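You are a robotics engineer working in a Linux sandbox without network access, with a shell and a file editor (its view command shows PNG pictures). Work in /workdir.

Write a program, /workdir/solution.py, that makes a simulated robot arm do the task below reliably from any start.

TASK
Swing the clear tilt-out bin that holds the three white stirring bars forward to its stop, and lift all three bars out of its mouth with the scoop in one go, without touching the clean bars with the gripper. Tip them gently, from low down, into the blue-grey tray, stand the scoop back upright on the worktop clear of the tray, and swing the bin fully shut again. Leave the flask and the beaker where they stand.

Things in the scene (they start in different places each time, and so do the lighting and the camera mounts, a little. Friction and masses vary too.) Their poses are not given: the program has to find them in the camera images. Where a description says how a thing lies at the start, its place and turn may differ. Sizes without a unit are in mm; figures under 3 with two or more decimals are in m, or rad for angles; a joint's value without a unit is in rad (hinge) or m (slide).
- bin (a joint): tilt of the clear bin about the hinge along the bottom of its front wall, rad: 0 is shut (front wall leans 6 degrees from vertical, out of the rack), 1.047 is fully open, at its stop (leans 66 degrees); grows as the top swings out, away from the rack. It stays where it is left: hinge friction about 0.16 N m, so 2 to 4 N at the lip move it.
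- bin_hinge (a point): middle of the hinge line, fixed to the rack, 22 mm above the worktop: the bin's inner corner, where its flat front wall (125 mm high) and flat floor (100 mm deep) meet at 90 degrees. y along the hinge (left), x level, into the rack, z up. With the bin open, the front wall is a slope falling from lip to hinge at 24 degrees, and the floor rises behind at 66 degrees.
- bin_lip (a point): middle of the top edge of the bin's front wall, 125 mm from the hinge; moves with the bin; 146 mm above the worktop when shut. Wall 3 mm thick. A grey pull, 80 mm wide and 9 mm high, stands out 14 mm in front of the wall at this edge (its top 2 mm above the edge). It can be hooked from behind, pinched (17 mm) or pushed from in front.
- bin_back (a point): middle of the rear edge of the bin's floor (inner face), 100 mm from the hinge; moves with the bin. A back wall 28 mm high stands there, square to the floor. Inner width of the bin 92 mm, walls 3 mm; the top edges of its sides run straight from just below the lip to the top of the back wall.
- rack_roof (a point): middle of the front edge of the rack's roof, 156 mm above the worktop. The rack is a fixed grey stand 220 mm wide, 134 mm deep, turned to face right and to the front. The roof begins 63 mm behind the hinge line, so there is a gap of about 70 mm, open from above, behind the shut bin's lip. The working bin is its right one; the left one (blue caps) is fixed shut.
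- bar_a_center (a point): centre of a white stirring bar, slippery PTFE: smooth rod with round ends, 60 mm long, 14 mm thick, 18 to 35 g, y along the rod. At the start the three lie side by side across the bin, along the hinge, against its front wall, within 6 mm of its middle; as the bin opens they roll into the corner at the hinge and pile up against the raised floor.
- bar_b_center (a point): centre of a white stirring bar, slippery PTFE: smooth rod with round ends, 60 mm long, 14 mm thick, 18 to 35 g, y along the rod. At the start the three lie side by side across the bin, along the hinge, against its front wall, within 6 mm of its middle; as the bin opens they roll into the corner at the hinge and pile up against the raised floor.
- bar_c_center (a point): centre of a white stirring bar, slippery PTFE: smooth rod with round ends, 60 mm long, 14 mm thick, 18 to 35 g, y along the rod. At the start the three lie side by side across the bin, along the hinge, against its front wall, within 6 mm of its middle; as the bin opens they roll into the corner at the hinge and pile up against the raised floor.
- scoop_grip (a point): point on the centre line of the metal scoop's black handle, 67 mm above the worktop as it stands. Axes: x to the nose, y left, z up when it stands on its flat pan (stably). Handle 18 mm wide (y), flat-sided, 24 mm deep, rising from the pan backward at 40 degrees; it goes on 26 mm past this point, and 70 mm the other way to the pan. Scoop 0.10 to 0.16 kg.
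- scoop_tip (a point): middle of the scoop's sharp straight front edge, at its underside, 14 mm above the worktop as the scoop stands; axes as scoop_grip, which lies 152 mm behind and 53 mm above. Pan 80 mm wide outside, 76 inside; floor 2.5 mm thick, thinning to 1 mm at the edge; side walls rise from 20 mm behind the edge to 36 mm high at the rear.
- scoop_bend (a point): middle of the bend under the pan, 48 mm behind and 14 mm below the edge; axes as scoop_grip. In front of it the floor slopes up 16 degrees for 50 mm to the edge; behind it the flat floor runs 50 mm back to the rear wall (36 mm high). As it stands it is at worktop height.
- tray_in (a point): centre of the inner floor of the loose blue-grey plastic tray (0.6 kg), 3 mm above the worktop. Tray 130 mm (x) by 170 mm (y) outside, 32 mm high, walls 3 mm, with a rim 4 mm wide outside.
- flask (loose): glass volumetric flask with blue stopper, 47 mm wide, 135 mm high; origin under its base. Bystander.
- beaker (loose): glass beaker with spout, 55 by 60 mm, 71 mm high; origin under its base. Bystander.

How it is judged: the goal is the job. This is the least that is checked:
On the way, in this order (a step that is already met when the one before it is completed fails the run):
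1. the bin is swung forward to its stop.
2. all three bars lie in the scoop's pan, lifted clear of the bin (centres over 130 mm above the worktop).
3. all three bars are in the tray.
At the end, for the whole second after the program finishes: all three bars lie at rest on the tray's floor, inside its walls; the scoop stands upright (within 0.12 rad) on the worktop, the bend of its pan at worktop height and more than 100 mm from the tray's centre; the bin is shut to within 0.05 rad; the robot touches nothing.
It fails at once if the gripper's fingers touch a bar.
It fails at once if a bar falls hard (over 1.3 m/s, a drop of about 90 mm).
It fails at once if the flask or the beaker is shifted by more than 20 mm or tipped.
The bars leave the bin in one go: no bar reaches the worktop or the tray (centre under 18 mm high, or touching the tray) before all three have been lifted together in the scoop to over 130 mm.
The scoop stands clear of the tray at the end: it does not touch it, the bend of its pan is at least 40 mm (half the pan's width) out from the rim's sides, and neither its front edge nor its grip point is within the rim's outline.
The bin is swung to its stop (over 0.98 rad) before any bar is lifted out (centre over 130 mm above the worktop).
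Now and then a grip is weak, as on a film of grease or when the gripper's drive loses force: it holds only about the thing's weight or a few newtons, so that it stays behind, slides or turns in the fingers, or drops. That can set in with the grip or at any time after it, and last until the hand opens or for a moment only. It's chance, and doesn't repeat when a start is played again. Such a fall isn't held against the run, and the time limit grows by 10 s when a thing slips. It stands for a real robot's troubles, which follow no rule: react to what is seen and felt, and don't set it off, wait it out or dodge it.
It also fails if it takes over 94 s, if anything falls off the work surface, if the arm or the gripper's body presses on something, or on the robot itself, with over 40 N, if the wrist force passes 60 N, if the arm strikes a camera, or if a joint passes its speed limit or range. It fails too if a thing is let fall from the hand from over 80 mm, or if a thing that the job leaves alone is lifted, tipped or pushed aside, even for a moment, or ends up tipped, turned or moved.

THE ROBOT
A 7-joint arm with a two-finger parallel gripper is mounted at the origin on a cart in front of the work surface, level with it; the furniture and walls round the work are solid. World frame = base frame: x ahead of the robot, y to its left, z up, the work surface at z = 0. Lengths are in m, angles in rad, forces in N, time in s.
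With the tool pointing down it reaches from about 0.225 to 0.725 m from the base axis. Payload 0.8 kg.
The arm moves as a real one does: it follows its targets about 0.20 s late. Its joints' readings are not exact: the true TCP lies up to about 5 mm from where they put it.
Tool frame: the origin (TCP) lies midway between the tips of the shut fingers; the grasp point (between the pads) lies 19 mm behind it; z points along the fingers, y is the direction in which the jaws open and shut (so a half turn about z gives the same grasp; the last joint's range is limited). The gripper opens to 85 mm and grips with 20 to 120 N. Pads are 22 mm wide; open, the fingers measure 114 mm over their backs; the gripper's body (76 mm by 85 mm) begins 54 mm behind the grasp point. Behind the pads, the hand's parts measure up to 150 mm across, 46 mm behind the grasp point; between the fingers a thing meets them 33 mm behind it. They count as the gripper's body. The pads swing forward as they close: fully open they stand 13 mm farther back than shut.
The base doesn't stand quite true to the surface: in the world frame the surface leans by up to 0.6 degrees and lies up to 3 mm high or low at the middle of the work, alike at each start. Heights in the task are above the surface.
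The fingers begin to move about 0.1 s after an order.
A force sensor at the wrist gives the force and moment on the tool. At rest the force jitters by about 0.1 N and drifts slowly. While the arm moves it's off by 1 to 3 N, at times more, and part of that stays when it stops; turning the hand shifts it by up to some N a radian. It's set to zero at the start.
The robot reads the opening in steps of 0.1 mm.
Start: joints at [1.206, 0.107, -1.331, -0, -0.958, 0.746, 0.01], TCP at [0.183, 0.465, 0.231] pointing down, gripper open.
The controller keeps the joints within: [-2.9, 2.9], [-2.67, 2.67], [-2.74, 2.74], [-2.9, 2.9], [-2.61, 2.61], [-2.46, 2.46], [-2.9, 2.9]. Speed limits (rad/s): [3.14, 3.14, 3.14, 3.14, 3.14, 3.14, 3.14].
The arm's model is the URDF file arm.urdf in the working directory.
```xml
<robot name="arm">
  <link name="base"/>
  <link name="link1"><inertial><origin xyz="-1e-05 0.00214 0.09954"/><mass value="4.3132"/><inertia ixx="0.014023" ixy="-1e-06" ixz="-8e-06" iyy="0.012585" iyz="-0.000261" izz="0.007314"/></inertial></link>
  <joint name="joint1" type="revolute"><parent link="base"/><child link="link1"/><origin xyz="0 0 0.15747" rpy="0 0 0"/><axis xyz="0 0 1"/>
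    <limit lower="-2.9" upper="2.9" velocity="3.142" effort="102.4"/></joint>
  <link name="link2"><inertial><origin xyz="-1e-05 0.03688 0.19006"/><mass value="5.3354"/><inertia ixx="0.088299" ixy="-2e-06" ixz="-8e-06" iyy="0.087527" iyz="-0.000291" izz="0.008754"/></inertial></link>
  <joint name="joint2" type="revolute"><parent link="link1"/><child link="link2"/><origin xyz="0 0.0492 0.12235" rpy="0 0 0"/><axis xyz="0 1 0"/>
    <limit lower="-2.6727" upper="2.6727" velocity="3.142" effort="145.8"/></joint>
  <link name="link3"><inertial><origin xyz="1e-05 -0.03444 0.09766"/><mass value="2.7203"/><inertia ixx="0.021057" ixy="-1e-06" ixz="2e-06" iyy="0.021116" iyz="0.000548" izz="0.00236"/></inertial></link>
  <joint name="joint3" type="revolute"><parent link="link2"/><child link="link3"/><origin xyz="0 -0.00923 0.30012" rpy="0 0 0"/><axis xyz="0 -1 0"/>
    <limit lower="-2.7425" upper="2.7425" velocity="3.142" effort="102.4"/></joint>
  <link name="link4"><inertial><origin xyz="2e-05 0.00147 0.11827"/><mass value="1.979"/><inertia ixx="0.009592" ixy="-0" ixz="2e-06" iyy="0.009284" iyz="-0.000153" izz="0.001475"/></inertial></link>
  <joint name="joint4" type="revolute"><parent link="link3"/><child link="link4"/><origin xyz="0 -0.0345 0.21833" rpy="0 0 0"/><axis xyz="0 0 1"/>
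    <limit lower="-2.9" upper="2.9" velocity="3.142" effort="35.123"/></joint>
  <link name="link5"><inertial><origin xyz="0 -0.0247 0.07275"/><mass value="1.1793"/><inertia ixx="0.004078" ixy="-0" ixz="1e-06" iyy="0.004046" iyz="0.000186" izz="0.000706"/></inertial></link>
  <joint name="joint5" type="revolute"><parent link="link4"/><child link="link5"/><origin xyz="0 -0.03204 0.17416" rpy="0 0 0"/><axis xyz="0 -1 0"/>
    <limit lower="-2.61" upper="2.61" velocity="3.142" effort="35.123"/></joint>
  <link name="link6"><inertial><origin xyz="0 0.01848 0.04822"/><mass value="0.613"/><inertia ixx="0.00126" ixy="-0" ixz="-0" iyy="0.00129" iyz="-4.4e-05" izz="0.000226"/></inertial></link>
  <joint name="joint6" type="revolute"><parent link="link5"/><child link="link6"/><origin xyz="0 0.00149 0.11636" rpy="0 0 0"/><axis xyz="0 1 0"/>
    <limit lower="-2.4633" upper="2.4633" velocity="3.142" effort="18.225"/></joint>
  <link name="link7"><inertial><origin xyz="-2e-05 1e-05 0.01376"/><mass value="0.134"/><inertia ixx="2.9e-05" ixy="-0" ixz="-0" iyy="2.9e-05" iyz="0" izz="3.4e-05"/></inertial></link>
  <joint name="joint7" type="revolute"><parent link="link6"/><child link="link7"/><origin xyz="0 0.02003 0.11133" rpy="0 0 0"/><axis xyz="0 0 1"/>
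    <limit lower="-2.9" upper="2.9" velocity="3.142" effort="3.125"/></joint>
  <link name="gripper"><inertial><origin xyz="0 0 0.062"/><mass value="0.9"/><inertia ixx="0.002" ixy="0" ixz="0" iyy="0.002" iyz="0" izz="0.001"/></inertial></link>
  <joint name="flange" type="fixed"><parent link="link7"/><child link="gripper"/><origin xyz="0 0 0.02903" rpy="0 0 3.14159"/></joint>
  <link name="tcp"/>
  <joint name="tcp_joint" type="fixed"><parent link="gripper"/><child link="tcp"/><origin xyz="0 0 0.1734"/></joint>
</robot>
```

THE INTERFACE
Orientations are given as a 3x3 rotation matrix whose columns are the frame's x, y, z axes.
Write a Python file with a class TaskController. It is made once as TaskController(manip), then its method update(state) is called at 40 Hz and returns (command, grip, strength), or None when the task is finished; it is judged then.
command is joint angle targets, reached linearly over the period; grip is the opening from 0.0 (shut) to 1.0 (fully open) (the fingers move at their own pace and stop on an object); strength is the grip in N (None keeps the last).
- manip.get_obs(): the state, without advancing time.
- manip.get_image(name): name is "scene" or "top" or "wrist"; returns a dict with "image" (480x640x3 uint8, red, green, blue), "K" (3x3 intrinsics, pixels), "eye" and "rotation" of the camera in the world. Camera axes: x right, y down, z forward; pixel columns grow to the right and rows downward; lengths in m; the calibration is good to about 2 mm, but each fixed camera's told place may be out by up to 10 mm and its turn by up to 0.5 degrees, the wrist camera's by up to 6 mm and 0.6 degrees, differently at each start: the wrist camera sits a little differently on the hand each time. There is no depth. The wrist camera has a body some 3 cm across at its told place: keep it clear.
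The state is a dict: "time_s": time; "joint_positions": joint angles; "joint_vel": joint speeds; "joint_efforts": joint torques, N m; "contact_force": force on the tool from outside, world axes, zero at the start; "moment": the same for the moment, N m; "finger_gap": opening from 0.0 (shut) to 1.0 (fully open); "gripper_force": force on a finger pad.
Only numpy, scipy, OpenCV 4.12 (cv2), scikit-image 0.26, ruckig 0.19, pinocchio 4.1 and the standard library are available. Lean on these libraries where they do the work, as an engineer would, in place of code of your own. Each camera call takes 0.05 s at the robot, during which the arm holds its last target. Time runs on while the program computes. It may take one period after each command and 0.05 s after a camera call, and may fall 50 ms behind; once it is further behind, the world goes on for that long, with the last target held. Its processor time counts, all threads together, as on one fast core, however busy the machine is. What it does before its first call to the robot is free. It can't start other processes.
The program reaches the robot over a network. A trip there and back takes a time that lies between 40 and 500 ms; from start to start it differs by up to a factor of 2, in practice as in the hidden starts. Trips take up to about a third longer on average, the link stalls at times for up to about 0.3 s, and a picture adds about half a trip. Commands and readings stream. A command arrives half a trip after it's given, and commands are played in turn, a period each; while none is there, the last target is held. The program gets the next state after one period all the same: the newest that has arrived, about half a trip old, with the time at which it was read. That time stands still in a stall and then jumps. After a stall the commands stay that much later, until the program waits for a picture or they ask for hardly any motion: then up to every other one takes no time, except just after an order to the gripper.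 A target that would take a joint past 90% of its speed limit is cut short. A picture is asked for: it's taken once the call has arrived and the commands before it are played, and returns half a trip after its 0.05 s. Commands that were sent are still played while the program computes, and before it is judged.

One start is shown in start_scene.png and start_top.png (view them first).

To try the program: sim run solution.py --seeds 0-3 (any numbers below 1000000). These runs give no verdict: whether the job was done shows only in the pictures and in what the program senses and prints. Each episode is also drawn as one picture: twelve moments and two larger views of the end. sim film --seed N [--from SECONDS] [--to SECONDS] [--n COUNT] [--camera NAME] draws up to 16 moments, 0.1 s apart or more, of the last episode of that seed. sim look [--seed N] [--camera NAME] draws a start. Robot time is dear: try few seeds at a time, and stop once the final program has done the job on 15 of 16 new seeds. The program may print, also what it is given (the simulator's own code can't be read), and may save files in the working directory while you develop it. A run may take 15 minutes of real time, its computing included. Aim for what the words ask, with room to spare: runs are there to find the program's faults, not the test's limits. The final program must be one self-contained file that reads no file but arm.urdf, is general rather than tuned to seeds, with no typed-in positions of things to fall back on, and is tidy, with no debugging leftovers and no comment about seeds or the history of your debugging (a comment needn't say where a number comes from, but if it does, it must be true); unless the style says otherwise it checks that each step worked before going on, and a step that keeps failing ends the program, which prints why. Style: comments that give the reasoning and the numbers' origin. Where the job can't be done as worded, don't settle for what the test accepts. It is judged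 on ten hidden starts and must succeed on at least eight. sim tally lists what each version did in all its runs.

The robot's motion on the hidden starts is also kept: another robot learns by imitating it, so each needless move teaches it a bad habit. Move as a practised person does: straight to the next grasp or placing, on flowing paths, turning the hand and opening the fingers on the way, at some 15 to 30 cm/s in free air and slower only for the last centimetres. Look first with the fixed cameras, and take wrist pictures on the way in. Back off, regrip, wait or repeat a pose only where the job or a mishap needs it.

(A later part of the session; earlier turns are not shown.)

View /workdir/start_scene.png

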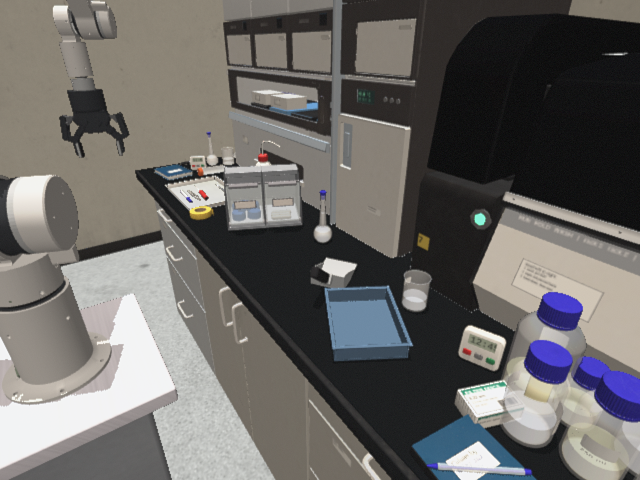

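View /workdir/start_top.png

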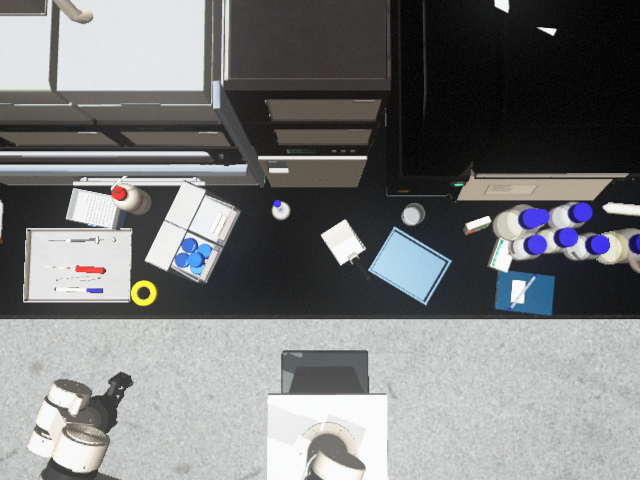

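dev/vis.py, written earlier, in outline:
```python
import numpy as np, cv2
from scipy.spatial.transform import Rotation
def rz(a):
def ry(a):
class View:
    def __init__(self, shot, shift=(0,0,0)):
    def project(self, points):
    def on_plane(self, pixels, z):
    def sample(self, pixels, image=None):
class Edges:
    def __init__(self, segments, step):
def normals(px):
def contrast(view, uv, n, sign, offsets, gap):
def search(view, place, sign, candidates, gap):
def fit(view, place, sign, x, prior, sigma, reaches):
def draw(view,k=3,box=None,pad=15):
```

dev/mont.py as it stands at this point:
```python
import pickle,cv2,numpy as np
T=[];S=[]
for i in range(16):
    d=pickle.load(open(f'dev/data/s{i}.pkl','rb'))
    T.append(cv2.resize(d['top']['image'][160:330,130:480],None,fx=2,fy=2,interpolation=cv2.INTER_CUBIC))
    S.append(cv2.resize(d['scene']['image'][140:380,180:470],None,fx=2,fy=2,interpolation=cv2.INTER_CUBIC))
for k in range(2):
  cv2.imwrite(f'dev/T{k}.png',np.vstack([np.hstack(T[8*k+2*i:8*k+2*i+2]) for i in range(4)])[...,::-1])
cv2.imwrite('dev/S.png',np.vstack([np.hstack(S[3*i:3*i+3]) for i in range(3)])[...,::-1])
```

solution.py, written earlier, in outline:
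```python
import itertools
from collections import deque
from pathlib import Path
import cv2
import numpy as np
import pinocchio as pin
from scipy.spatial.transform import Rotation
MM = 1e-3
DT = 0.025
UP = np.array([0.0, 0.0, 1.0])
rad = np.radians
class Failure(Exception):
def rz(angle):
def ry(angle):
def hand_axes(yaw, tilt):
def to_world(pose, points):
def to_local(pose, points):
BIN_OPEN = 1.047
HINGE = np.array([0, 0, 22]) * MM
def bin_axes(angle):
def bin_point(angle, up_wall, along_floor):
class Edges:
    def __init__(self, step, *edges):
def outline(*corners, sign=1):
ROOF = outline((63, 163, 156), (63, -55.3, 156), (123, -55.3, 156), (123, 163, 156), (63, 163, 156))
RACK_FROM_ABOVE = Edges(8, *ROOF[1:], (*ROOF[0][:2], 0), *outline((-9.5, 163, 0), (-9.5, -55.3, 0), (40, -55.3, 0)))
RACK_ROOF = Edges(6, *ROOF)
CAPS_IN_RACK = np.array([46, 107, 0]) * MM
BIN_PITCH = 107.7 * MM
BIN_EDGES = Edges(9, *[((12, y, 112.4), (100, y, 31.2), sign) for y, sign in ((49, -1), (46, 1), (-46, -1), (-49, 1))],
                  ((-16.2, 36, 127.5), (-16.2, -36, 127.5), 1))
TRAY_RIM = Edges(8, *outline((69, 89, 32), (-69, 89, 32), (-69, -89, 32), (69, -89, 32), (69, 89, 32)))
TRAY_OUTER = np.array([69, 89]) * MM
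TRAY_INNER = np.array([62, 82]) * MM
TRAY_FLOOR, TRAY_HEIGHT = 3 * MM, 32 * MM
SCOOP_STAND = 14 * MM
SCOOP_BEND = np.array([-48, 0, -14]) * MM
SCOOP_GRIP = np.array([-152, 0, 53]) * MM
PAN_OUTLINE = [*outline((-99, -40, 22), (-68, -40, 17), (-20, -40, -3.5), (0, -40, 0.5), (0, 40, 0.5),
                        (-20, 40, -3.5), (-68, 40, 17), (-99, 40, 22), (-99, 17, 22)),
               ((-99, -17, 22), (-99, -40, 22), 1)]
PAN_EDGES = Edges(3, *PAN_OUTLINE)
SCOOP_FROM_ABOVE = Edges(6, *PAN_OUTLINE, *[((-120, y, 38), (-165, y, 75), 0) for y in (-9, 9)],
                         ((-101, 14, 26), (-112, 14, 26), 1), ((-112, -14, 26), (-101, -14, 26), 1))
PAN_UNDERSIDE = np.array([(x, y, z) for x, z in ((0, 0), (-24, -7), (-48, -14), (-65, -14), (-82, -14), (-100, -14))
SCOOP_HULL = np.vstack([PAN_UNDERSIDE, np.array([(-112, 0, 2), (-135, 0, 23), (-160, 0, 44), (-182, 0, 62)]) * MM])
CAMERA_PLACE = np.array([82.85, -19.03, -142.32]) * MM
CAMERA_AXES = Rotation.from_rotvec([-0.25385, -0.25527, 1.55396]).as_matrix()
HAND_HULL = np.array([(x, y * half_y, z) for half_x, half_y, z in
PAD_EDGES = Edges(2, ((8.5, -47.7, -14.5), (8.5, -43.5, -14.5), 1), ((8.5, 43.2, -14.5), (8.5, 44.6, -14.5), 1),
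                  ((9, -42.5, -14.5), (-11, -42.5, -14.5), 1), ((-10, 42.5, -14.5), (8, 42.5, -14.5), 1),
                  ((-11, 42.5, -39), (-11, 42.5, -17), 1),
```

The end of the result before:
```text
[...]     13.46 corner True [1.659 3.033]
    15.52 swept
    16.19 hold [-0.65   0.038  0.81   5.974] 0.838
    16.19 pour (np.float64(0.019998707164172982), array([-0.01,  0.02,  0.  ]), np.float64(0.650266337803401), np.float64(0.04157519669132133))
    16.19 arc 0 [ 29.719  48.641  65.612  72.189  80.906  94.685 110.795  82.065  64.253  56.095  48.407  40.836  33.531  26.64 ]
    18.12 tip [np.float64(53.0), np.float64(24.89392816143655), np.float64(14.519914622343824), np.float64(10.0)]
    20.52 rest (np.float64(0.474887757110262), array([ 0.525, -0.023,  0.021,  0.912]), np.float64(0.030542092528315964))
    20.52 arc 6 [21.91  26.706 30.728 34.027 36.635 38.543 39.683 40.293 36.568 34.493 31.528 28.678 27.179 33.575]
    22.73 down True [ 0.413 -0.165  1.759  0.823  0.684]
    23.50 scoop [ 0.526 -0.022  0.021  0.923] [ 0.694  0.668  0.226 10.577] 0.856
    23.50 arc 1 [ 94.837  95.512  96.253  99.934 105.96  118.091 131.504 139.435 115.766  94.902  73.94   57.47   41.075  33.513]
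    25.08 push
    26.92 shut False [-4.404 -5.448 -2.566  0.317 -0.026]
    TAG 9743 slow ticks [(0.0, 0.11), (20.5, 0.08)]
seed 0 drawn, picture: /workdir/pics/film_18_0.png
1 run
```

View /workdir/pics/film_18_0.png

```bash
cd /workdir; cat > dev/show.py <<'E'
import sys,pickle;sys.path.insert(0,'.');sys.path.insert(0,'dev')
from solution import *
from vis import mont
log,im,notes=pickle.load(open(f'dev/data/r{sys.argv[1]}.pkl','rb'))
L=[]
for n,t,r,f,*_ in im[2:]:
    I=r['image'].copy();cv2.putText(I,f'{t:.1f} {f}',(5,20),0,.7,(255,0,0),2);L.append(I)
mont(L,3,'dev/Z.png')
E
cat > dev/sig.py <<'E'
import sys,pickle;sys.path.insert(0,'.')
from solution import *
np.set_printoptions(suppress=True,precision=2,linewidth=200,floatmode='fixed')
log,im,notes=pickle.load(open(f'dev/data/r{sys.argv[1]}.pkl','rb'));a=Arm();rack=im[-1][4]['rack'];B=np.array(bin_axes(BIN_OPEN))
for t0,t1 in zip(sys.argv[3::2],sys.argv[4::2]):
  print()
  for st,q,g,_ in log[::int(sys.argv[2])]:
    if float(t0)<=st['time_s']<=float(t1):
        p=a.pose(st['joint_positions']);c=a.pose(q);R=rz(rack[3]);F=st['contact_force']@R;M=st['moment']@R
        print(f"{st['time_s']:.2f}",(B@(to_local(rack,p[:3])-HINGE)*1e3).round(1),(B@((c-p)[:3]@R)*1e3).round(1),f"{p[4]:.3f}",'Fuv',B@F,'Fy %.1f Fz %.1f'%(F[1],F[2]),'M',M,f"{st['finger_gap']:.3f} {st['gripper_force']:.0f}")
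E
python3 dev/show.py 9743; python3 dev/sig.py 9743 3 3.5 5.3 7.2 8.6 10.2 16 22.2 23.1 26.3 27.6
```

View /workdir/dev/Z.png

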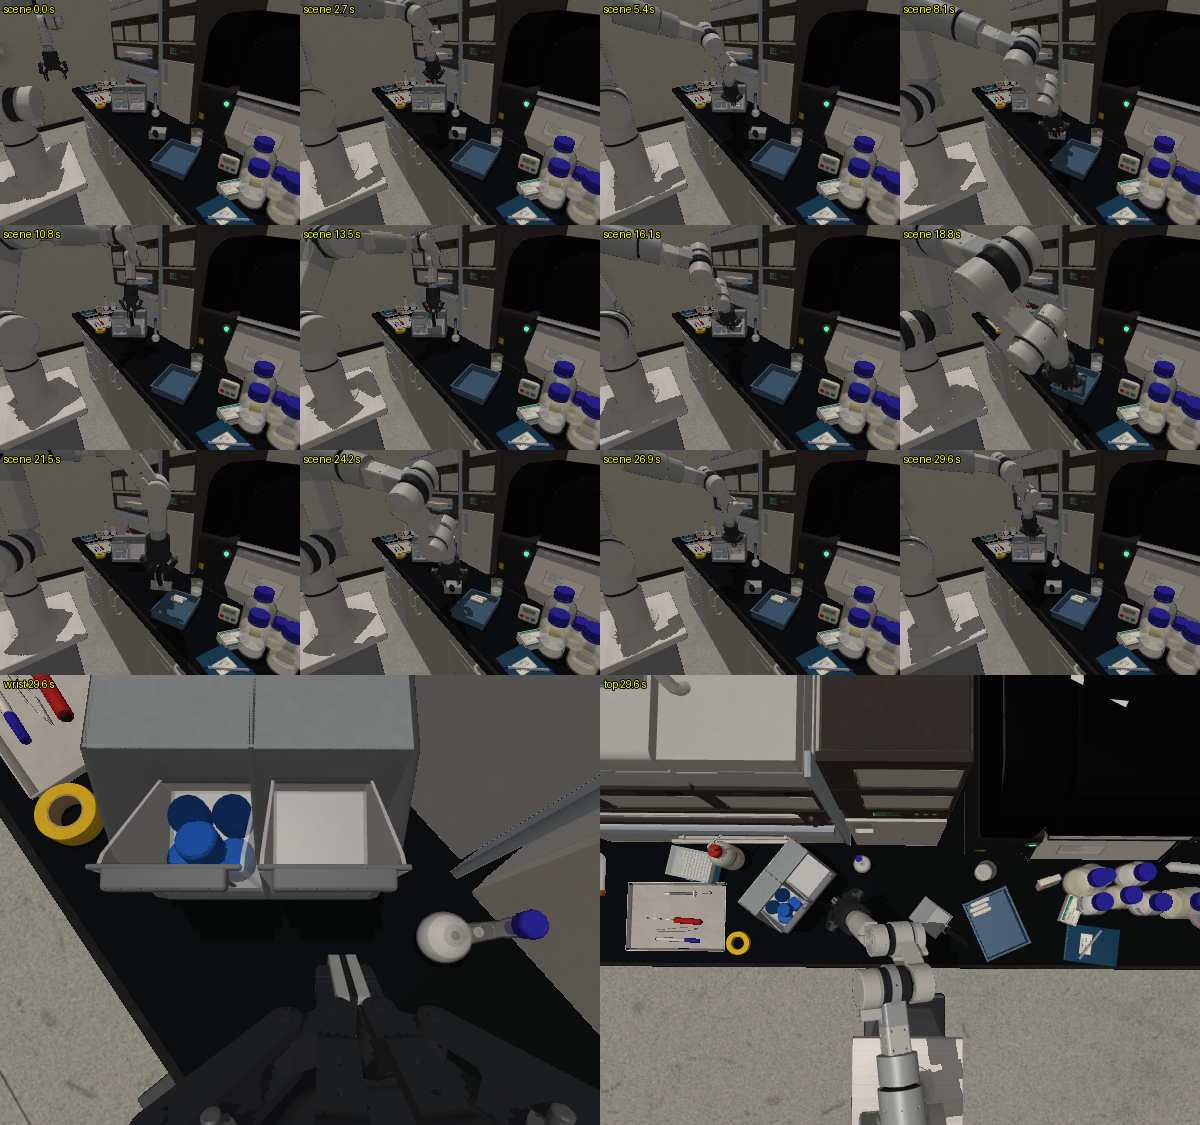

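```text

3.52 [63.00 98.10] [ 22.50 -26.00] 0.503 Fuv [-0.24  2.74] Fy 0.8 Fz 2.4 M [ 0.22 -0.02  0.10] 0.000 1
3.60 [69.50 91.90] [ 20.70 -27.40] 0.503 Fuv [0.11 1.73] Fy 1.8 Fz 1.6 M [0.23 0.03 0.09] 0.000 1
3.67 [75.70 85.40] [ 18.70 -28.80] 0.503 Fuv [1.00 2.32] Fy 1.8 Fz 2.5 M [0.25 0.04 0.11] 0.000 1
3.75 [81.50 78.20] [ 16.40 -29.90] 0.502 Fuv [0.02 1.94] Fy 1.3 Fz 1.8 M [0.21 0.07 0.10] 0.000 1
3.83 [86.60 70.90] [ 14.20 -31.20] 0.502 Fuv [-0.26  2.66] Fy 0.0 Fz 2.3 M [0.21 0.06 0.10] 0.000 1
3.90 [91.20 63.20] [ 11.70 -32.20] 0.502 Fuv [-0.04  1.19] Fy 0.6 Fz 1.1 M [0.20 0.09 0.10] 0.000 1
3.98 [95.30 54.90] [  9.00 -32.30] 0.502 Fuv [0.37 1.71] Fy 0.9 Fz 1.7 M [0.14 0.12 0.06] 0.000 1
4.05 [98.70 46.20] [  6.30 -29.60] 0.501 Fuv [0.47 2.21] Fy 0.1 Fz 2.2 M [0.06 0.15 0.02] 0.000 1
4.12 [101.40  37.30] [  3.80 -23.60] 0.500 Fuv [1.95 1.16] Fy -1.0 Fz 1.9 M [ 0.01  0.25 -0.01] 0.000 1
4.20 [103.20  28.60] [  2.00 -16.50] 0.500 Fuv [1.57 2.01] Fy -1.3 Fz 2.5 M [-0.05  0.30 -0.02] 0.000 1
4.28 [104.30  21.60] [  1.00 -11.00] 0.499 Fuv [0.66 1.35] Fy -1.4 Fz 1.5 M [-0.14  0.27 -0.07] 0.000 1
4.35 [104.70  17.40] [ 0.60 -8.30] 0.500 Fuv [ 0.03 -0.15] Fy -1.2 Fz -0.1 M [-0.18  0.24 -0.08] 0.000 0
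4.42 [104.90  15.20] [ 0.40 -7.60] 0.501 Fuv [0.01 0.69] Fy -0.5 Fz 0.6 M [-0.17  0.20 -0.08] -0.000 0
4.50 [105.00  13.30] [ 0.30 -7.20] 0.502 Fuv [-0.37  1.06] Fy -1.2 Fz 0.8 M [-0.17  0.17 -0.08] -0.000 0
4.57 [105.10  11.90] [ 0.20 -7.30] 0.502 Fuv [-0.49  1.11] Fy -1.2 Fz 0.8 M [-0.17  0.17 -0.08] -0.000 0
4.65 [105.20  10.30] [ 0.10 -7.20] 0.502 Fuv [-0.22  1.15] Fy -1.0 Fz 1.0 M [-0.16  0.19 -0.08] -0.000 0
4.72 [105.20   9.40] [ 0.20 -7.80] 0.503 Fuv [1.81 4.17] Fy 0.0 Fz 4.5 M [0.02 0.04 0.01] -0.000 2
4.80 [105.10   9.30] [0.00 0.00] 0.505 Fuv [4.42 6.74] Fy 1.3 Fz 8.0 M [ 0.25 -0.10  0.11] -0.000 3
4.88 [105.00   9.20] [0.40 0.40] 0.506 Fuv [ 8.27 10.16] Fy 2.0 Fz 12.6 M [ 0.36 -0.14  0.18] -0.000 5
4.95 [105.00   9.20] [2.10 2.00] 0.507 Fuv [ 9.86 11.89] Fy 2.6 Fz 14.9 M [ 0.43 -0.15  0.22] -0.000 6
5.03 [105.00   9.20] [6.20 6.00] 0.507 Fuv [ 8.65 10.38] Fy 2.2 Fz 13.0 M [ 0.36 -0.12  0.18] -0.000 5
5.10 [105.10   9.30] [13.30 12.40] 0.507 Fuv [3.76 6.17] Fy 0.9 Fz 7.2 M [ 0.12 -0.12  0.06] -0.000 3
5.17 [105.70   9.50] [23.20 20.60] 0.507 Fuv [-1.85  1.38] Fy -1.2 Fz 0.5 M [-0.15 -0.22 -0.08] 0.000 1
5.25 [110.10   9.70] [32.90 29.80] 0.500 Fuv [ 1.33 -0.62] Fy -0.7 Fz -0.0 M [0.02 0.42 0.01] 0.000 0

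7.26 [ 347.40 -106.60] [-8.00 -6.30] 0.500 Fuv [-0.75 -0.35] Fy 0.2 Fz -0.6 M [ 0.01  0.38 -0.01] 0.600 0
7.33 [ 343.30 -109.90] [-3.90 -3.10] 0.500 Fuv [-0.04 -0.38] Fy -0.6 Fz -0.4 M [0.04 0.37 0.00] 0.600 0
7.41 [ 341.20 -111.50] [-1.80 -1.50] 0.500 Fuv [-0.05  0.15] Fy 0.1 Fz 0.1 M [ 0.02  0.38 -0.01] 0.502 0
7.48 [ 340.40 -112.00] [-1.00 -0.90] 0.500 Fuv [-0.21  0.01] Fy -0.5 Fz -0.1 M [ 0.01  0.38 -0.01] 0.372 0
7.56 [ 340.00 -112.30] [-0.60 -0.70] 0.500 Fuv [-0.24  0.23] Fy -0.5 Fz 0.1 M [ 0.02  0.36 -0.01] 0.240 0
7.63 [ 340.00 -112.00] [-0.60 -0.90] 0.500 Fuv [0.79 0.86] Fy -0.3 Fz 1.1 M [ 0.00  0.40 -0.01] 0.195 117
7.71 [ 340.00 -112.10] [-0.60 -0.90] 0.500 Fuv [1.12 1.55] Fy -0.1 Fz 1.9 M [-0.01  0.29 -0.02] 0.195 117
7.78 [ 340.00 -112.10] [-0.60 -0.90] 0.500 Fuv [1.50 1.85] Fy -0.0 Fz 2.3 M [0.03 0.28 0.00] 0.195 117
7.86 [ 340.00 -112.10] [-0.60 -0.80] 0.500 Fuv [2.53 2.71] Fy -0.0 Fz 3.5 M [0.02 0.25 0.00] 0.195 117
7.93 [ 340.00 -112.10] [-0.60 -0.80] 0.500 Fuv [2.94 3.24] Fy 0.0 Fz 4.2 M [0.03 0.24 0.00] 0.195 117
8.14 [ 339.80 -112.10] [-0.40 -0.80] 0.501 Fuv [4.14 4.70] Fy 0.2 Fz 6.0 M [0.02 0.10 0.04] 0.195 117
8.22 [ 339.80 -112.10] [-0.40  0.00] 0.501 Fuv [4.33 4.73] Fy 0.2 Fz 6.1 M [0.02 0.11 0.05] 0.195 117
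8.29 [ 339.80 -112.10] [-0.40  3.30] 0.501 Fuv [4.16 4.63] Fy 0.2 Fz 5.9 M [0.03 0.11 0.03] 0.195 117
8.37 [ 339.80 -112.10] [-0.50 10.20] 0.501 Fuv [4.07 4.29] Fy 0.1 Fz 5.6 M [-0.00  0.06  0.03] 0.195 117
8.44 [ 339.40 -111.90] [-0.70 20.50] 0.501 Fuv [3.39 3.71] Fy 0.1 Fz 4.8 M [-0.06  0.09  0.00] 0.195 117
8.52 [ 338.80 -111.20] [-1.50 33.80] 0.499 Fuv [-0.57 -1.14] Fy -0.9 Fz -1.3 M [-0.12  0.59 -0.09] 0.195 117
8.59 [ 337.90 -107.70] [-3.10 47.20] 0.496 Fuv [-0.72 -3.10] Fy 0.4 Fz -3.1 M [0.11 0.69 0.03] 0.195 117

10.21 [217.90 105.20] [-23.60  -8.80] -0.177 Fuv [-0.48 -1.89] Fy 1.3 Fz -1.9 M [-0.00 -0.12  0.00] 0.195 117
10.28 [210.10 103.30] [-20.90 -11.70] -0.205 Fuv [-0.11 -1.86] Fy -0.1 Fz -1.7 M [-0.03 -0.17  0.01] 0.195 117
10.36 [202.90 100.10] [-16.90 -11.70] -0.226 Fuv [-0.45 -1.87] Fy -0.6 Fz -1.9 M [-0.00 -0.20  0.00] 0.195 117
10.43 [196.90  96.00] [-11.90  -9.10] -0.238 Fuv [-1.56 -1.29] Fy -0.2 Fz -1.8 M [-0.01 -0.22  0.00] 0.195 117
10.51 [192.80  91.80] [-7.90 -5.60] -0.248 Fuv [-0.46 -1.67] Fy -0.3 Fz -1.7 M [ 0.01 -0.20  0.01] 0.195 117
10.58 [189.70  88.60] [-4.80 -3.00] -0.252 Fuv [-0.68 -1.60] Fy -0.1 Fz -1.7 M [-0.02 -0.23 -0.00] 0.195 117
10.66 [187.70  87.20] [-2.80 -2.30] -0.252 Fuv [-0.56 -1.60] Fy -1.0 Fz -1.7 M [-0.02 -0.21 -0.00] 0.195 117
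10.73 [186.50  86.90] [-1.60 -2.70] -0.250 Fuv [-0.58 -1.53] Fy -0.5 Fz -1.6 M [-0.02 -0.21 -0.00] 0.195 117
10.81 [185.90  86.70] [-0.90 -3.30] -0.249 Fuv [-0.15 -1.52] Fy -0.1 Fz -1.4 M [ 0.00 -0.20  0.01] 0.195 117
10.88 [185.20  86.70] [-0.30 -4.00] -0.247 Fuv [-0.39 -1.17] Fy 0.1 Fz -1.2 M [ 0.00 -0.20  0.00] 0.195 117
10.96 [184.70  86.70] [ 0.20 -4.80] -0.245 Fuv [-1.06 -1.53] Fy -0.3 Fz -1.8 M [-0.02 -0.20 -0.00] 0.195 117
11.03 [184.40  86.00] [ 0.50 -4.80] -0.245 Fuv [-0.15 -0.99] Fy -0.4 Fz -1.0 M [ 0.00 -0.21 -0.01] 0.195 117
11.11 [183.70  85.50] [ 1.20 -5.00] -0.244 Fuv [-0.00  0.22] Fy -0.0 Fz 0.2 M [ 0.10 -0.38  0.00] 0.195 117
11.18 [183.60  85.10] [0.00 0.20] -0.243 Fuv [0.44 1.86] Fy 0.2 Fz 1.9 M [ 0.12 -0.51 -0.03] 0.195 117
11.26 [183.20  84.60] [-0.40  0.70] -0.242 Fuv [1.47 3.89] Fy -0.1 Fz 4.2 M [ 0.15 -0.66 -0.04] 0.195 118
11.33 [183.10  84.50] [-3.10  0.80] -0.241 Fuv [1.05 4.13] Fy -0.1 Fz 4.2 M [ 0.13 -0.75 -0.05] 0.195 118
11.41 [183.10  84.50] [-7.30  0.80] -0.242 Fuv [0.47 3.26] Fy -0.5 Fz 3.2 M [ 0.06 -0.82 -0.05] 0.195 118
11.48 [182.90  84.80] [-11.60   0.70] -0.243 Fuv [0.45 3.08] Fy 0.1 Fz 3.0 M [ 0.10 -0.73 -0.05] 0.195 118
11.56 [181.80  85.00] [-15.10   0.50] -0.245 Fuv [1.76 3.62] Fy 0.2 Fz 4.0 M [ 0.17 -0.56 -0.03] 0.195 118
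11.63 [178.30  84.90] [-16.00   0.60] -0.245 Fuv [1.90 4.44] Fy -0.5 Fz 4.8 M [ 0.07 -0.61 -0.03] 0.195 118
11.71 [173.90  84.90] [-16.10   0.80] -0.245 Fuv [1.27 3.99] Fy -0.6 Fz 4.2 M [ 0.05 -0.63 -0.03] 0.195 118
11.78 [169.50  84.90] [-16.20   0.80] -0.245 Fuv [1.17 3.81] Fy -1.2 Fz 4.0 M [ 0.04 -0.67 -0.03] 0.195 118
11.86 [165.20  85.00] [-16.40   0.80] -0.246 Fuv [1.72 3.69] Fy -0.3 Fz 4.1 M [ 0.03 -0.63 -0.04] 0.195 118
11.93 [160.90  85.10] [-16.60   0.80] -0.247 Fuv [0.60 4.15] Fy -1.8 Fz 4.0 M [ 0.03 -0.66 -0.04] 0.195 118
12.01 [156.50  85.20] [-16.30   0.80] -0.248 Fuv [1.14 2.92] Fy -0.7 Fz 3.1 M [ 0.06 -0.62 -0.04] 0.195 118
12.08 [151.90  85.30] [-14.10   0.70] -0.249 Fuv [0.43 3.70] Fy -0.5 Fz 3.6 M [ 0.06 -0.63 -0.05] 0.195 118
12.16 [147.40  85.30] [-10.80   0.70] -0.249 Fuv [0.25 3.25] Fy -0.4 Fz 3.1 M [ 0.05 -0.64 -0.04] 0.195 118
12.23 [143.20  85.30] [-7.80  0.70] -0.250 Fuv [0.60 4.02] Fy -0.1 Fz 3.9 M [ 0.06 -0.64 -0.04] 0.195 118
12.31 [140.20  85.30] [-5.80  0.70] -0.250 Fuv [0.51 3.75] Fy -0.1 Fz 3.6 M [ 0.08 -0.65 -0.03] 0.195 118
12.38 [138.30  85.40] [-5.10  0.60] -0.250 Fuv [0.65 3.55] Fy 0.5 Fz 3.5 M [ 0.08 -0.59 -0.04] 0.195 118
12.46 [136.90  85.50] [-4.80  0.50] -0.251 Fuv [0.73 3.28] Fy 0.5 Fz 3.3 M [ 0.07 -0.57 -0.04] 0.195 118
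12.53 [135.60  85.50] [-4.60  0.50] -0.251 Fuv [0.03 3.40] Fy 0.2 Fz 3.1 M [ 0.06 -0.57 -0.03] 0.195 118
12.61 [134.80  85.60] [-5.00  0.40] -0.252 Fuv [1.55 4.17] Fy -0.1 Fz 4.4 M [ 0.05 -0.42 -0.04] 0.195 118
12.68 [134.40  85.80] [-5.60  0.10] -0.253 Fuv [2.40 3.52] Fy -0.1 Fz 4.2 M [ 0.11 -0.22 -0.03] 0.195 118
12.76 [132.70  85.70] [-5.10  0.30] -0.252 Fuv [1.45 3.31] Fy -0.0 Fz 3.6 M [ 0.06 -0.35 -0.03] 0.195 118
12.83 [130.90  85.60] [-4.40  0.40] -0.251 Fuv [1.03 3.23] Fy -0.2 Fz 3.4 M [ 0.05 -0.43 -0.04] 0.195 118
12.91 [129.80  85.60] [-4.40  0.40] -0.251 Fuv [1.13 2.47] Fy -0.5 Fz 2.7 M [ 0.05 -0.36 -0.03] 0.195 118
12.98 [128.50  85.60] [-4.30  0.40] -0.250 Fuv [1.41 2.65] Fy -0.7 Fz 3.0 M [ 0.06 -0.36 -0.03] 0.195 118
13.06 [127.30  85.60] [-4.10  0.40] -0.250 Fuv [0.94 2.58] Fy -0.6 Fz 2.7 M [ 0.05 -0.37 -0.03] 0.195 118
13.13 [126.20  85.60] [-4.20  0.40] -0.250 Fuv [1.18 2.60] Fy -0.4 Fz 2.9 M [ 0.05 -0.35 -0.04] 0.195 118
13.21 [125.10  85.60] [-4.20  0.40] -0.250 Fuv [1.08 2.27] Fy -0.6 Fz 2.5 M [ 0.04 -0.33 -0.04] 0.195 118
13.28 [124.60  85.80] [-4.80  0.20] -0.251 Fuv [2.41 2.46] Fy -0.4 Fz 3.2 M [ 0.02 -0.14 -0.03] 0.195 118
13.36 [124.40  86.00] [-5.80  0.00] -0.253 Fuv [4.22 4.20] Fy -0.3 Fz 5.6 M [ 0.07  0.16 -0.03] 0.195 118
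13.43 [124.10  86.30] [-6.70 -0.30] -0.255 Fuv [5.65 5.15] Fy 0.4 Fz 7.0 M [ 0.09  0.44 -0.01] 0.195 118
13.63 [123.60  86.90] [ 0.60 -0.60] -0.259 Fuv [9.04 7.29] Fy 0.2 Fz 10.3 M [0.05 1.09 0.04] 0.195 118
13.72 [123.50  87.00] [ 1.80 -1.20] -0.260 Fuv [9.63 8.00] Fy 0.2 Fz 11.2 M [0.06 1.20 0.03] 0.195 118
13.79 [123.60  87.00] [ 4.00 -2.90] -0.259 Fuv [7.13 5.23] Fy -0.6 Fz 7.7 M [-0.11  0.81  0.05] 0.195 118
13.87 [123.70  86.80] [ 6.60 -5.60] -0.257 Fuv [5.34 4.07] Fy -0.8 Fz 5.9 M [-0.17  0.56  0.01] 0.195 118
13.94 [124.40  85.90] [ 8.70 -7.30] -0.251 Fuv [4.24 3.43] Fy 0.3 Fz 4.9 M [ 0.08  0.29 -0.06] 0.195 118
14.02 [125.60  84.20] [10.10 -7.90] -0.235 Fuv [2.51 1.96] Fy -0.1 Fz 2.8 M [-0.05  0.17 -0.06] 0.195 118
14.09 [127.40  81.30] [10.60 -7.90] -0.211 Fuv [ 0.89 -0.15] Fy 0.4 Fz 0.2 M [-0.11  0.04 -0.04] 0.195 117
14.17 [129.80  78.70] [10.40 -8.40] -0.181 Fuv [-1.03 -1.11] Fy -0.1 Fz -1.4 M [-0.09 -0.02  0.01] 0.195 117
14.24 [132.70  76.00] [ 9.50 -9.10] -0.148 Fuv [-0.60 -2.62] Fy 0.2 Fz -2.6 M [-0.01  0.05 -0.01] 0.195 117
14.32 [135.60  73.40] [ 8.40 -9.90] -0.113 Fuv [-0.32 -1.93] Fy 0.4 Fz -1.9 M [-0.00  0.12  0.00] 0.195 117
14.39 [138.20  70.80] [  7.40 -10.70] -0.076 Fuv [-0.28 -2.16] Fy -0.7 Fz -2.1 M [-0.01  0.16 -0.00] 0.195 117
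14.47 [140.60  67.90] [  6.40 -10.60] -0.039 Fuv [-0.84 -1.28] Fy -0.5 Fz -1.5 M [-0.03  0.15 -0.01] 0.195 117
14.54 [143.40  64.30] [ 4.80 -9.10] -0.004 Fuv [-0.34 -2.44] Fy -0.1 Fz -2.4 M [ 0.00  0.25 -0.00] 0.195 117
14.62 [145.30  60.90] [ 3.90 -7.50] 0.033 Fuv [-0.35 -2.53] Fy -0.3 Fz -2.5 M [-0.02  0.28 -0.01] 0.195 117
14.69 [147.00  57.90] [ 3.00 -6.40] 0.071 Fuv [-0.85 -2.36] Fy -0.1 Fz -2.5 M [-0.00  0.31 -0.01] 0.195 117
14.77 [148.50  55.40] [ 2.10 -5.80] 0.108 Fuv [-0.71 -0.98] Fy 0.2 Fz -1.2 M [-0.00  0.34 -0.01] 0.195 117
14.84 [149.70  53.40] [ 1.20 -5.70] 0.146 Fuv [-0.88 -2.62] Fy 0.6 Fz -2.7 M [-0.01  0.40  0.00] 0.195 117
14.92 [150.70  51.40] [ 0.40 -5.70] 0.183 Fuv [-0.29 -2.89] Fy -0.5 Fz -2.8 M [-0.03  0.44 -0.01] 0.195 117
14.99 [151.50  49.60] [-0.40 -5.90] 0.221 Fuv [-0.22 -2.03] Fy 0.4 Fz -1.9 M [-0.00  0.49  0.01] 0.195 117
15.07 [152.00  47.70] [-1.10 -6.20] 0.259 Fuv [-0.17 -1.04] Fy 0.4 Fz -1.0 M [-0.00  0.49 -0.00] 0.195 117
15.14 [152.30  45.90] [-1.90 -6.40] 0.296 Fuv [-0.41 -1.84] Fy 1.3 Fz -1.8 M [0.03 0.56 0.01] 0.195 117
15.22 [152.30  43.90] [-2.50 -6.70] 0.334 Fuv [-0.86 -1.62] Fy -0.2 Fz -1.8 M [-0.00  0.52  0.01] 0.195 117
15.29 [152.20  41.90] [-3.30 -6.90] 0.372 Fuv [-1.25 -1.87] Fy 0.1 Fz -2.2 M [-0.05  0.65 -0.02] 0.195 117
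15.37 [151.80  39.80] [-4.00 -7.10] 0.410 Fuv [-0.49 -2.13] Fy -0.7 Fz -2.1 M [-0.01  0.66 -0.00] 0.195 117
15.44 [151.20  37.70] [-4.60 -7.30] 0.447 Fuv [-0.54 -1.29] Fy -0.4 Fz -1.4 M [-0.01  0.68 -0.00] 0.195 117
15.52 [150.40  35.60] [-5.20 -7.40] 0.485 Fuv [ 0.28 -2.26] Fy 0.4 Fz -1.9 M [-0.01  0.80  0.01] 0.195 117
15.59 [149.30  33.40] [-4.00 -6.40] 0.523 Fuv [-0.32 -1.64] Fy -1.0 Fz -1.6 M [-0.02  0.74 -0.01] 0.195 117
15.67 [148.00  31.40] [ 1.70 -3.80] 0.561 Fuv [-1.53 -1.68] Fy -1.0 Fz -2.2 M [-0.01  0.78 -0.00] 0.195 117
15.74 [147.00  28.90] [11.90  0.80] 0.594 Fuv [-1.29 -0.81] Fy -1.1 Fz -1.3 M [-0.02  0.80 -0.02] 0.195 117
15.82 [147.50  26.40] [23.60  5.90] 0.619 Fuv [-1.00 -2.18] Fy 0.3 Fz -2.4 M [0.04 0.88 0.03] 0.195 117
15.89 [150.60  26.00] [33.30  9.80] 0.635 Fuv [-1.74 -2.36] Fy -0.2 Fz -2.9 M [-0.00  0.88  0.00] 0.195 117
15.97 [157.10  28.00] [38.40 13.80] 0.644 Fuv [-2.05 -2.08] Fy 0.3 Fz -2.7 M [ 0.00  0.85 -0.01] 0.195 117

22.38 [ 379.30 -125.60] [-2.90 -5.30] 0.517 Fuv [-0.93 -0.63] Fy 0.4 Fz -1.0 M [0.02 0.62 0.01] 0.192 135
22.45 [ 378.80 -126.40] [-2.80 -5.50] 0.517 Fuv [-0.70 -0.68] Fy 0.2 Fz -0.9 M [-0.00  0.59  0.00] 0.192 135
22.52 [ 378.40 -126.90] [-2.90 -6.10] 0.518 Fuv [-0.61 -0.63] Fy 0.0 Fz -0.8 M [ 0.01  0.60 -0.02] 0.192 135
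22.60 [ 378.00 -127.70] [-2.90 -6.30] 0.518 Fuv [-0.06 -0.65] Fy 0.4 Fz -0.6 M [-0.01  0.62 -0.01] 0.192 135
22.68 [ 377.50 -128.70] [-2.90 -6.30] 0.518 Fuv [ 1.95 -0.11] Fy 0.1 Fz 0.7 M [-0.06  0.46 -0.02] 0.192 135
22.75 [ 377.10 -128.70] [ 0.20 -0.00] 0.520 Fuv [2.09 2.20] Fy 0.5 Fz 2.9 M [0.06 0.28 0.07] 0.192 135
22.82 [ 376.80 -128.80] [0.40 0.10] 0.521 Fuv [4.39 5.42] Fy 1.3 Fz 6.7 M [ 0.23 -0.05  0.16] 0.192 136
22.90 [ 376.50 -128.80] [0.80 0.10] 0.522 Fuv [6.75 8.17] Fy 1.6 Fz 10.2 M [ 0.34 -0.31  0.22] 0.192 136
22.98 [ 376.20 -128.80] [1.10 0.10] 0.523 Fuv [ 8.92 10.03] Fy 2.1 Fz 12.8 M [ 0.44 -0.53  0.29] 0.192 137
23.05 [ 376.00 -128.90] [1.30 0.10] 0.524 Fuv [ 9.72 11.19] Fy 1.9 Fz 14.2 M [ 0.46 -0.70  0.31] 0.192 137

26.36 [116.60  32.50] [-31.80  45.50] 0.499 Fuv [ 4.40 -0.76] Fy -0.2 Fz 1.1 M [0.09 0.79 0.04] -0.000 1
26.43 [112.60  40.90] [-30.10  39.10] 0.500 Fuv [ 3.84 -0.51] Fy -1.0 Fz 1.1 M [0.02 0.71 0.01] -0.000 1
26.51 [108.20  48.80] [-27.00  32.20] 0.500 Fuv [2.13 0.59] Fy -0.0 Fz 1.4 M [-0.02  0.66 -0.03] -0.000 1
26.58 [103.30  56.20] [-23.20  25.70] 0.500 Fuv [3.01 0.04] Fy -0.7 Fz 1.3 M [-0.03  0.68 -0.04] -0.000 1
26.66 [97.80 63.30] [-18.90  19.50] 0.500 Fuv [1.22 1.25] Fy 1.0 Fz 1.6 M [-0.04  0.61 -0.02] -0.000 1
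26.73 [92.20 69.60] [-14.60  14.10] 0.501 Fuv [ 2.43 -0.23] Fy -0.6 Fz 0.8 M [-0.04  0.55 -0.03] -0.000 1
26.80 [88.10 74.00] [-11.70  10.60] 0.501 Fuv [1.96 0.43] Fy -0.0 Fz 1.2 M [-0.06  0.52 -0.03] 0.000 0
26.88 [84.60 77.30] [-9.40  8.10] 0.500 Fuv [ 1.50 -0.07] Fy 0.1 Fz 0.5 M [-0.07  0.52 -0.05] 0.000 0
26.92 [83.60 78.10] [-9.70  8.10] 0.500 Fuv [ 0.97 -0.08] Fy -0.2 Fz 0.3 M [-0.07  0.53 -0.04] 0.000 0
26.92 [83.60 78.10] [-10.90   9.00] 0.500 Fuv [ 0.97 -0.08] Fy -0.2 Fz 0.3 M [-0.07  0.53 -0.04] 0.000 0
26.92 [83.60 78.10] [0.00 0.00] 0.500 Fuv [ 0.97 -0.08] Fy -0.2 Fz 0.3 M [-0.07  0.53 -0.04] 0.000 0
27.18 [78.50 82.50] [ 5.50 -4.20] 0.499 Fuv [ 1.20 -0.00] Fy -0.4 Fz 0.5 M [-0.06  0.54 -0.04] 0.000 0
27.26 [77.20 83.50] [ 8.70 -3.90] 0.499 Fuv [ 0.36 -0.40] Fy -0.6 Fz -0.2 M [-0.06  0.53 -0.05] 0.000 0
27.33 [75.90 84.50] [14.90 -1.60] 0.499 Fuv [ 0.25 -0.65] Fy -0.4 Fz -0.5 M [-0.06  0.54 -0.04] 0.000 0
27.41 [75.70 84.50] [23.40  3.80] 0.497 Fuv [ 5.01 -0.25] Fy -0.6 Fz 1.8 M [-0.05  0.99 -0.03] 0.000 2
27.48 [75.60 84.40] [34.00 10.80] 0.496 Fuv [3.60 0.19] Fy 0.3 Fz 1.6 M [0.05 0.88 0.02] -0.000 1
27.56 [77.00 84.30] [42.60 17.60] 0.502 Fuv [-0.62  0.54] Fy 0.1 Fz 0.2 M [0.00 0.33 0.00] 0.000 0
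```

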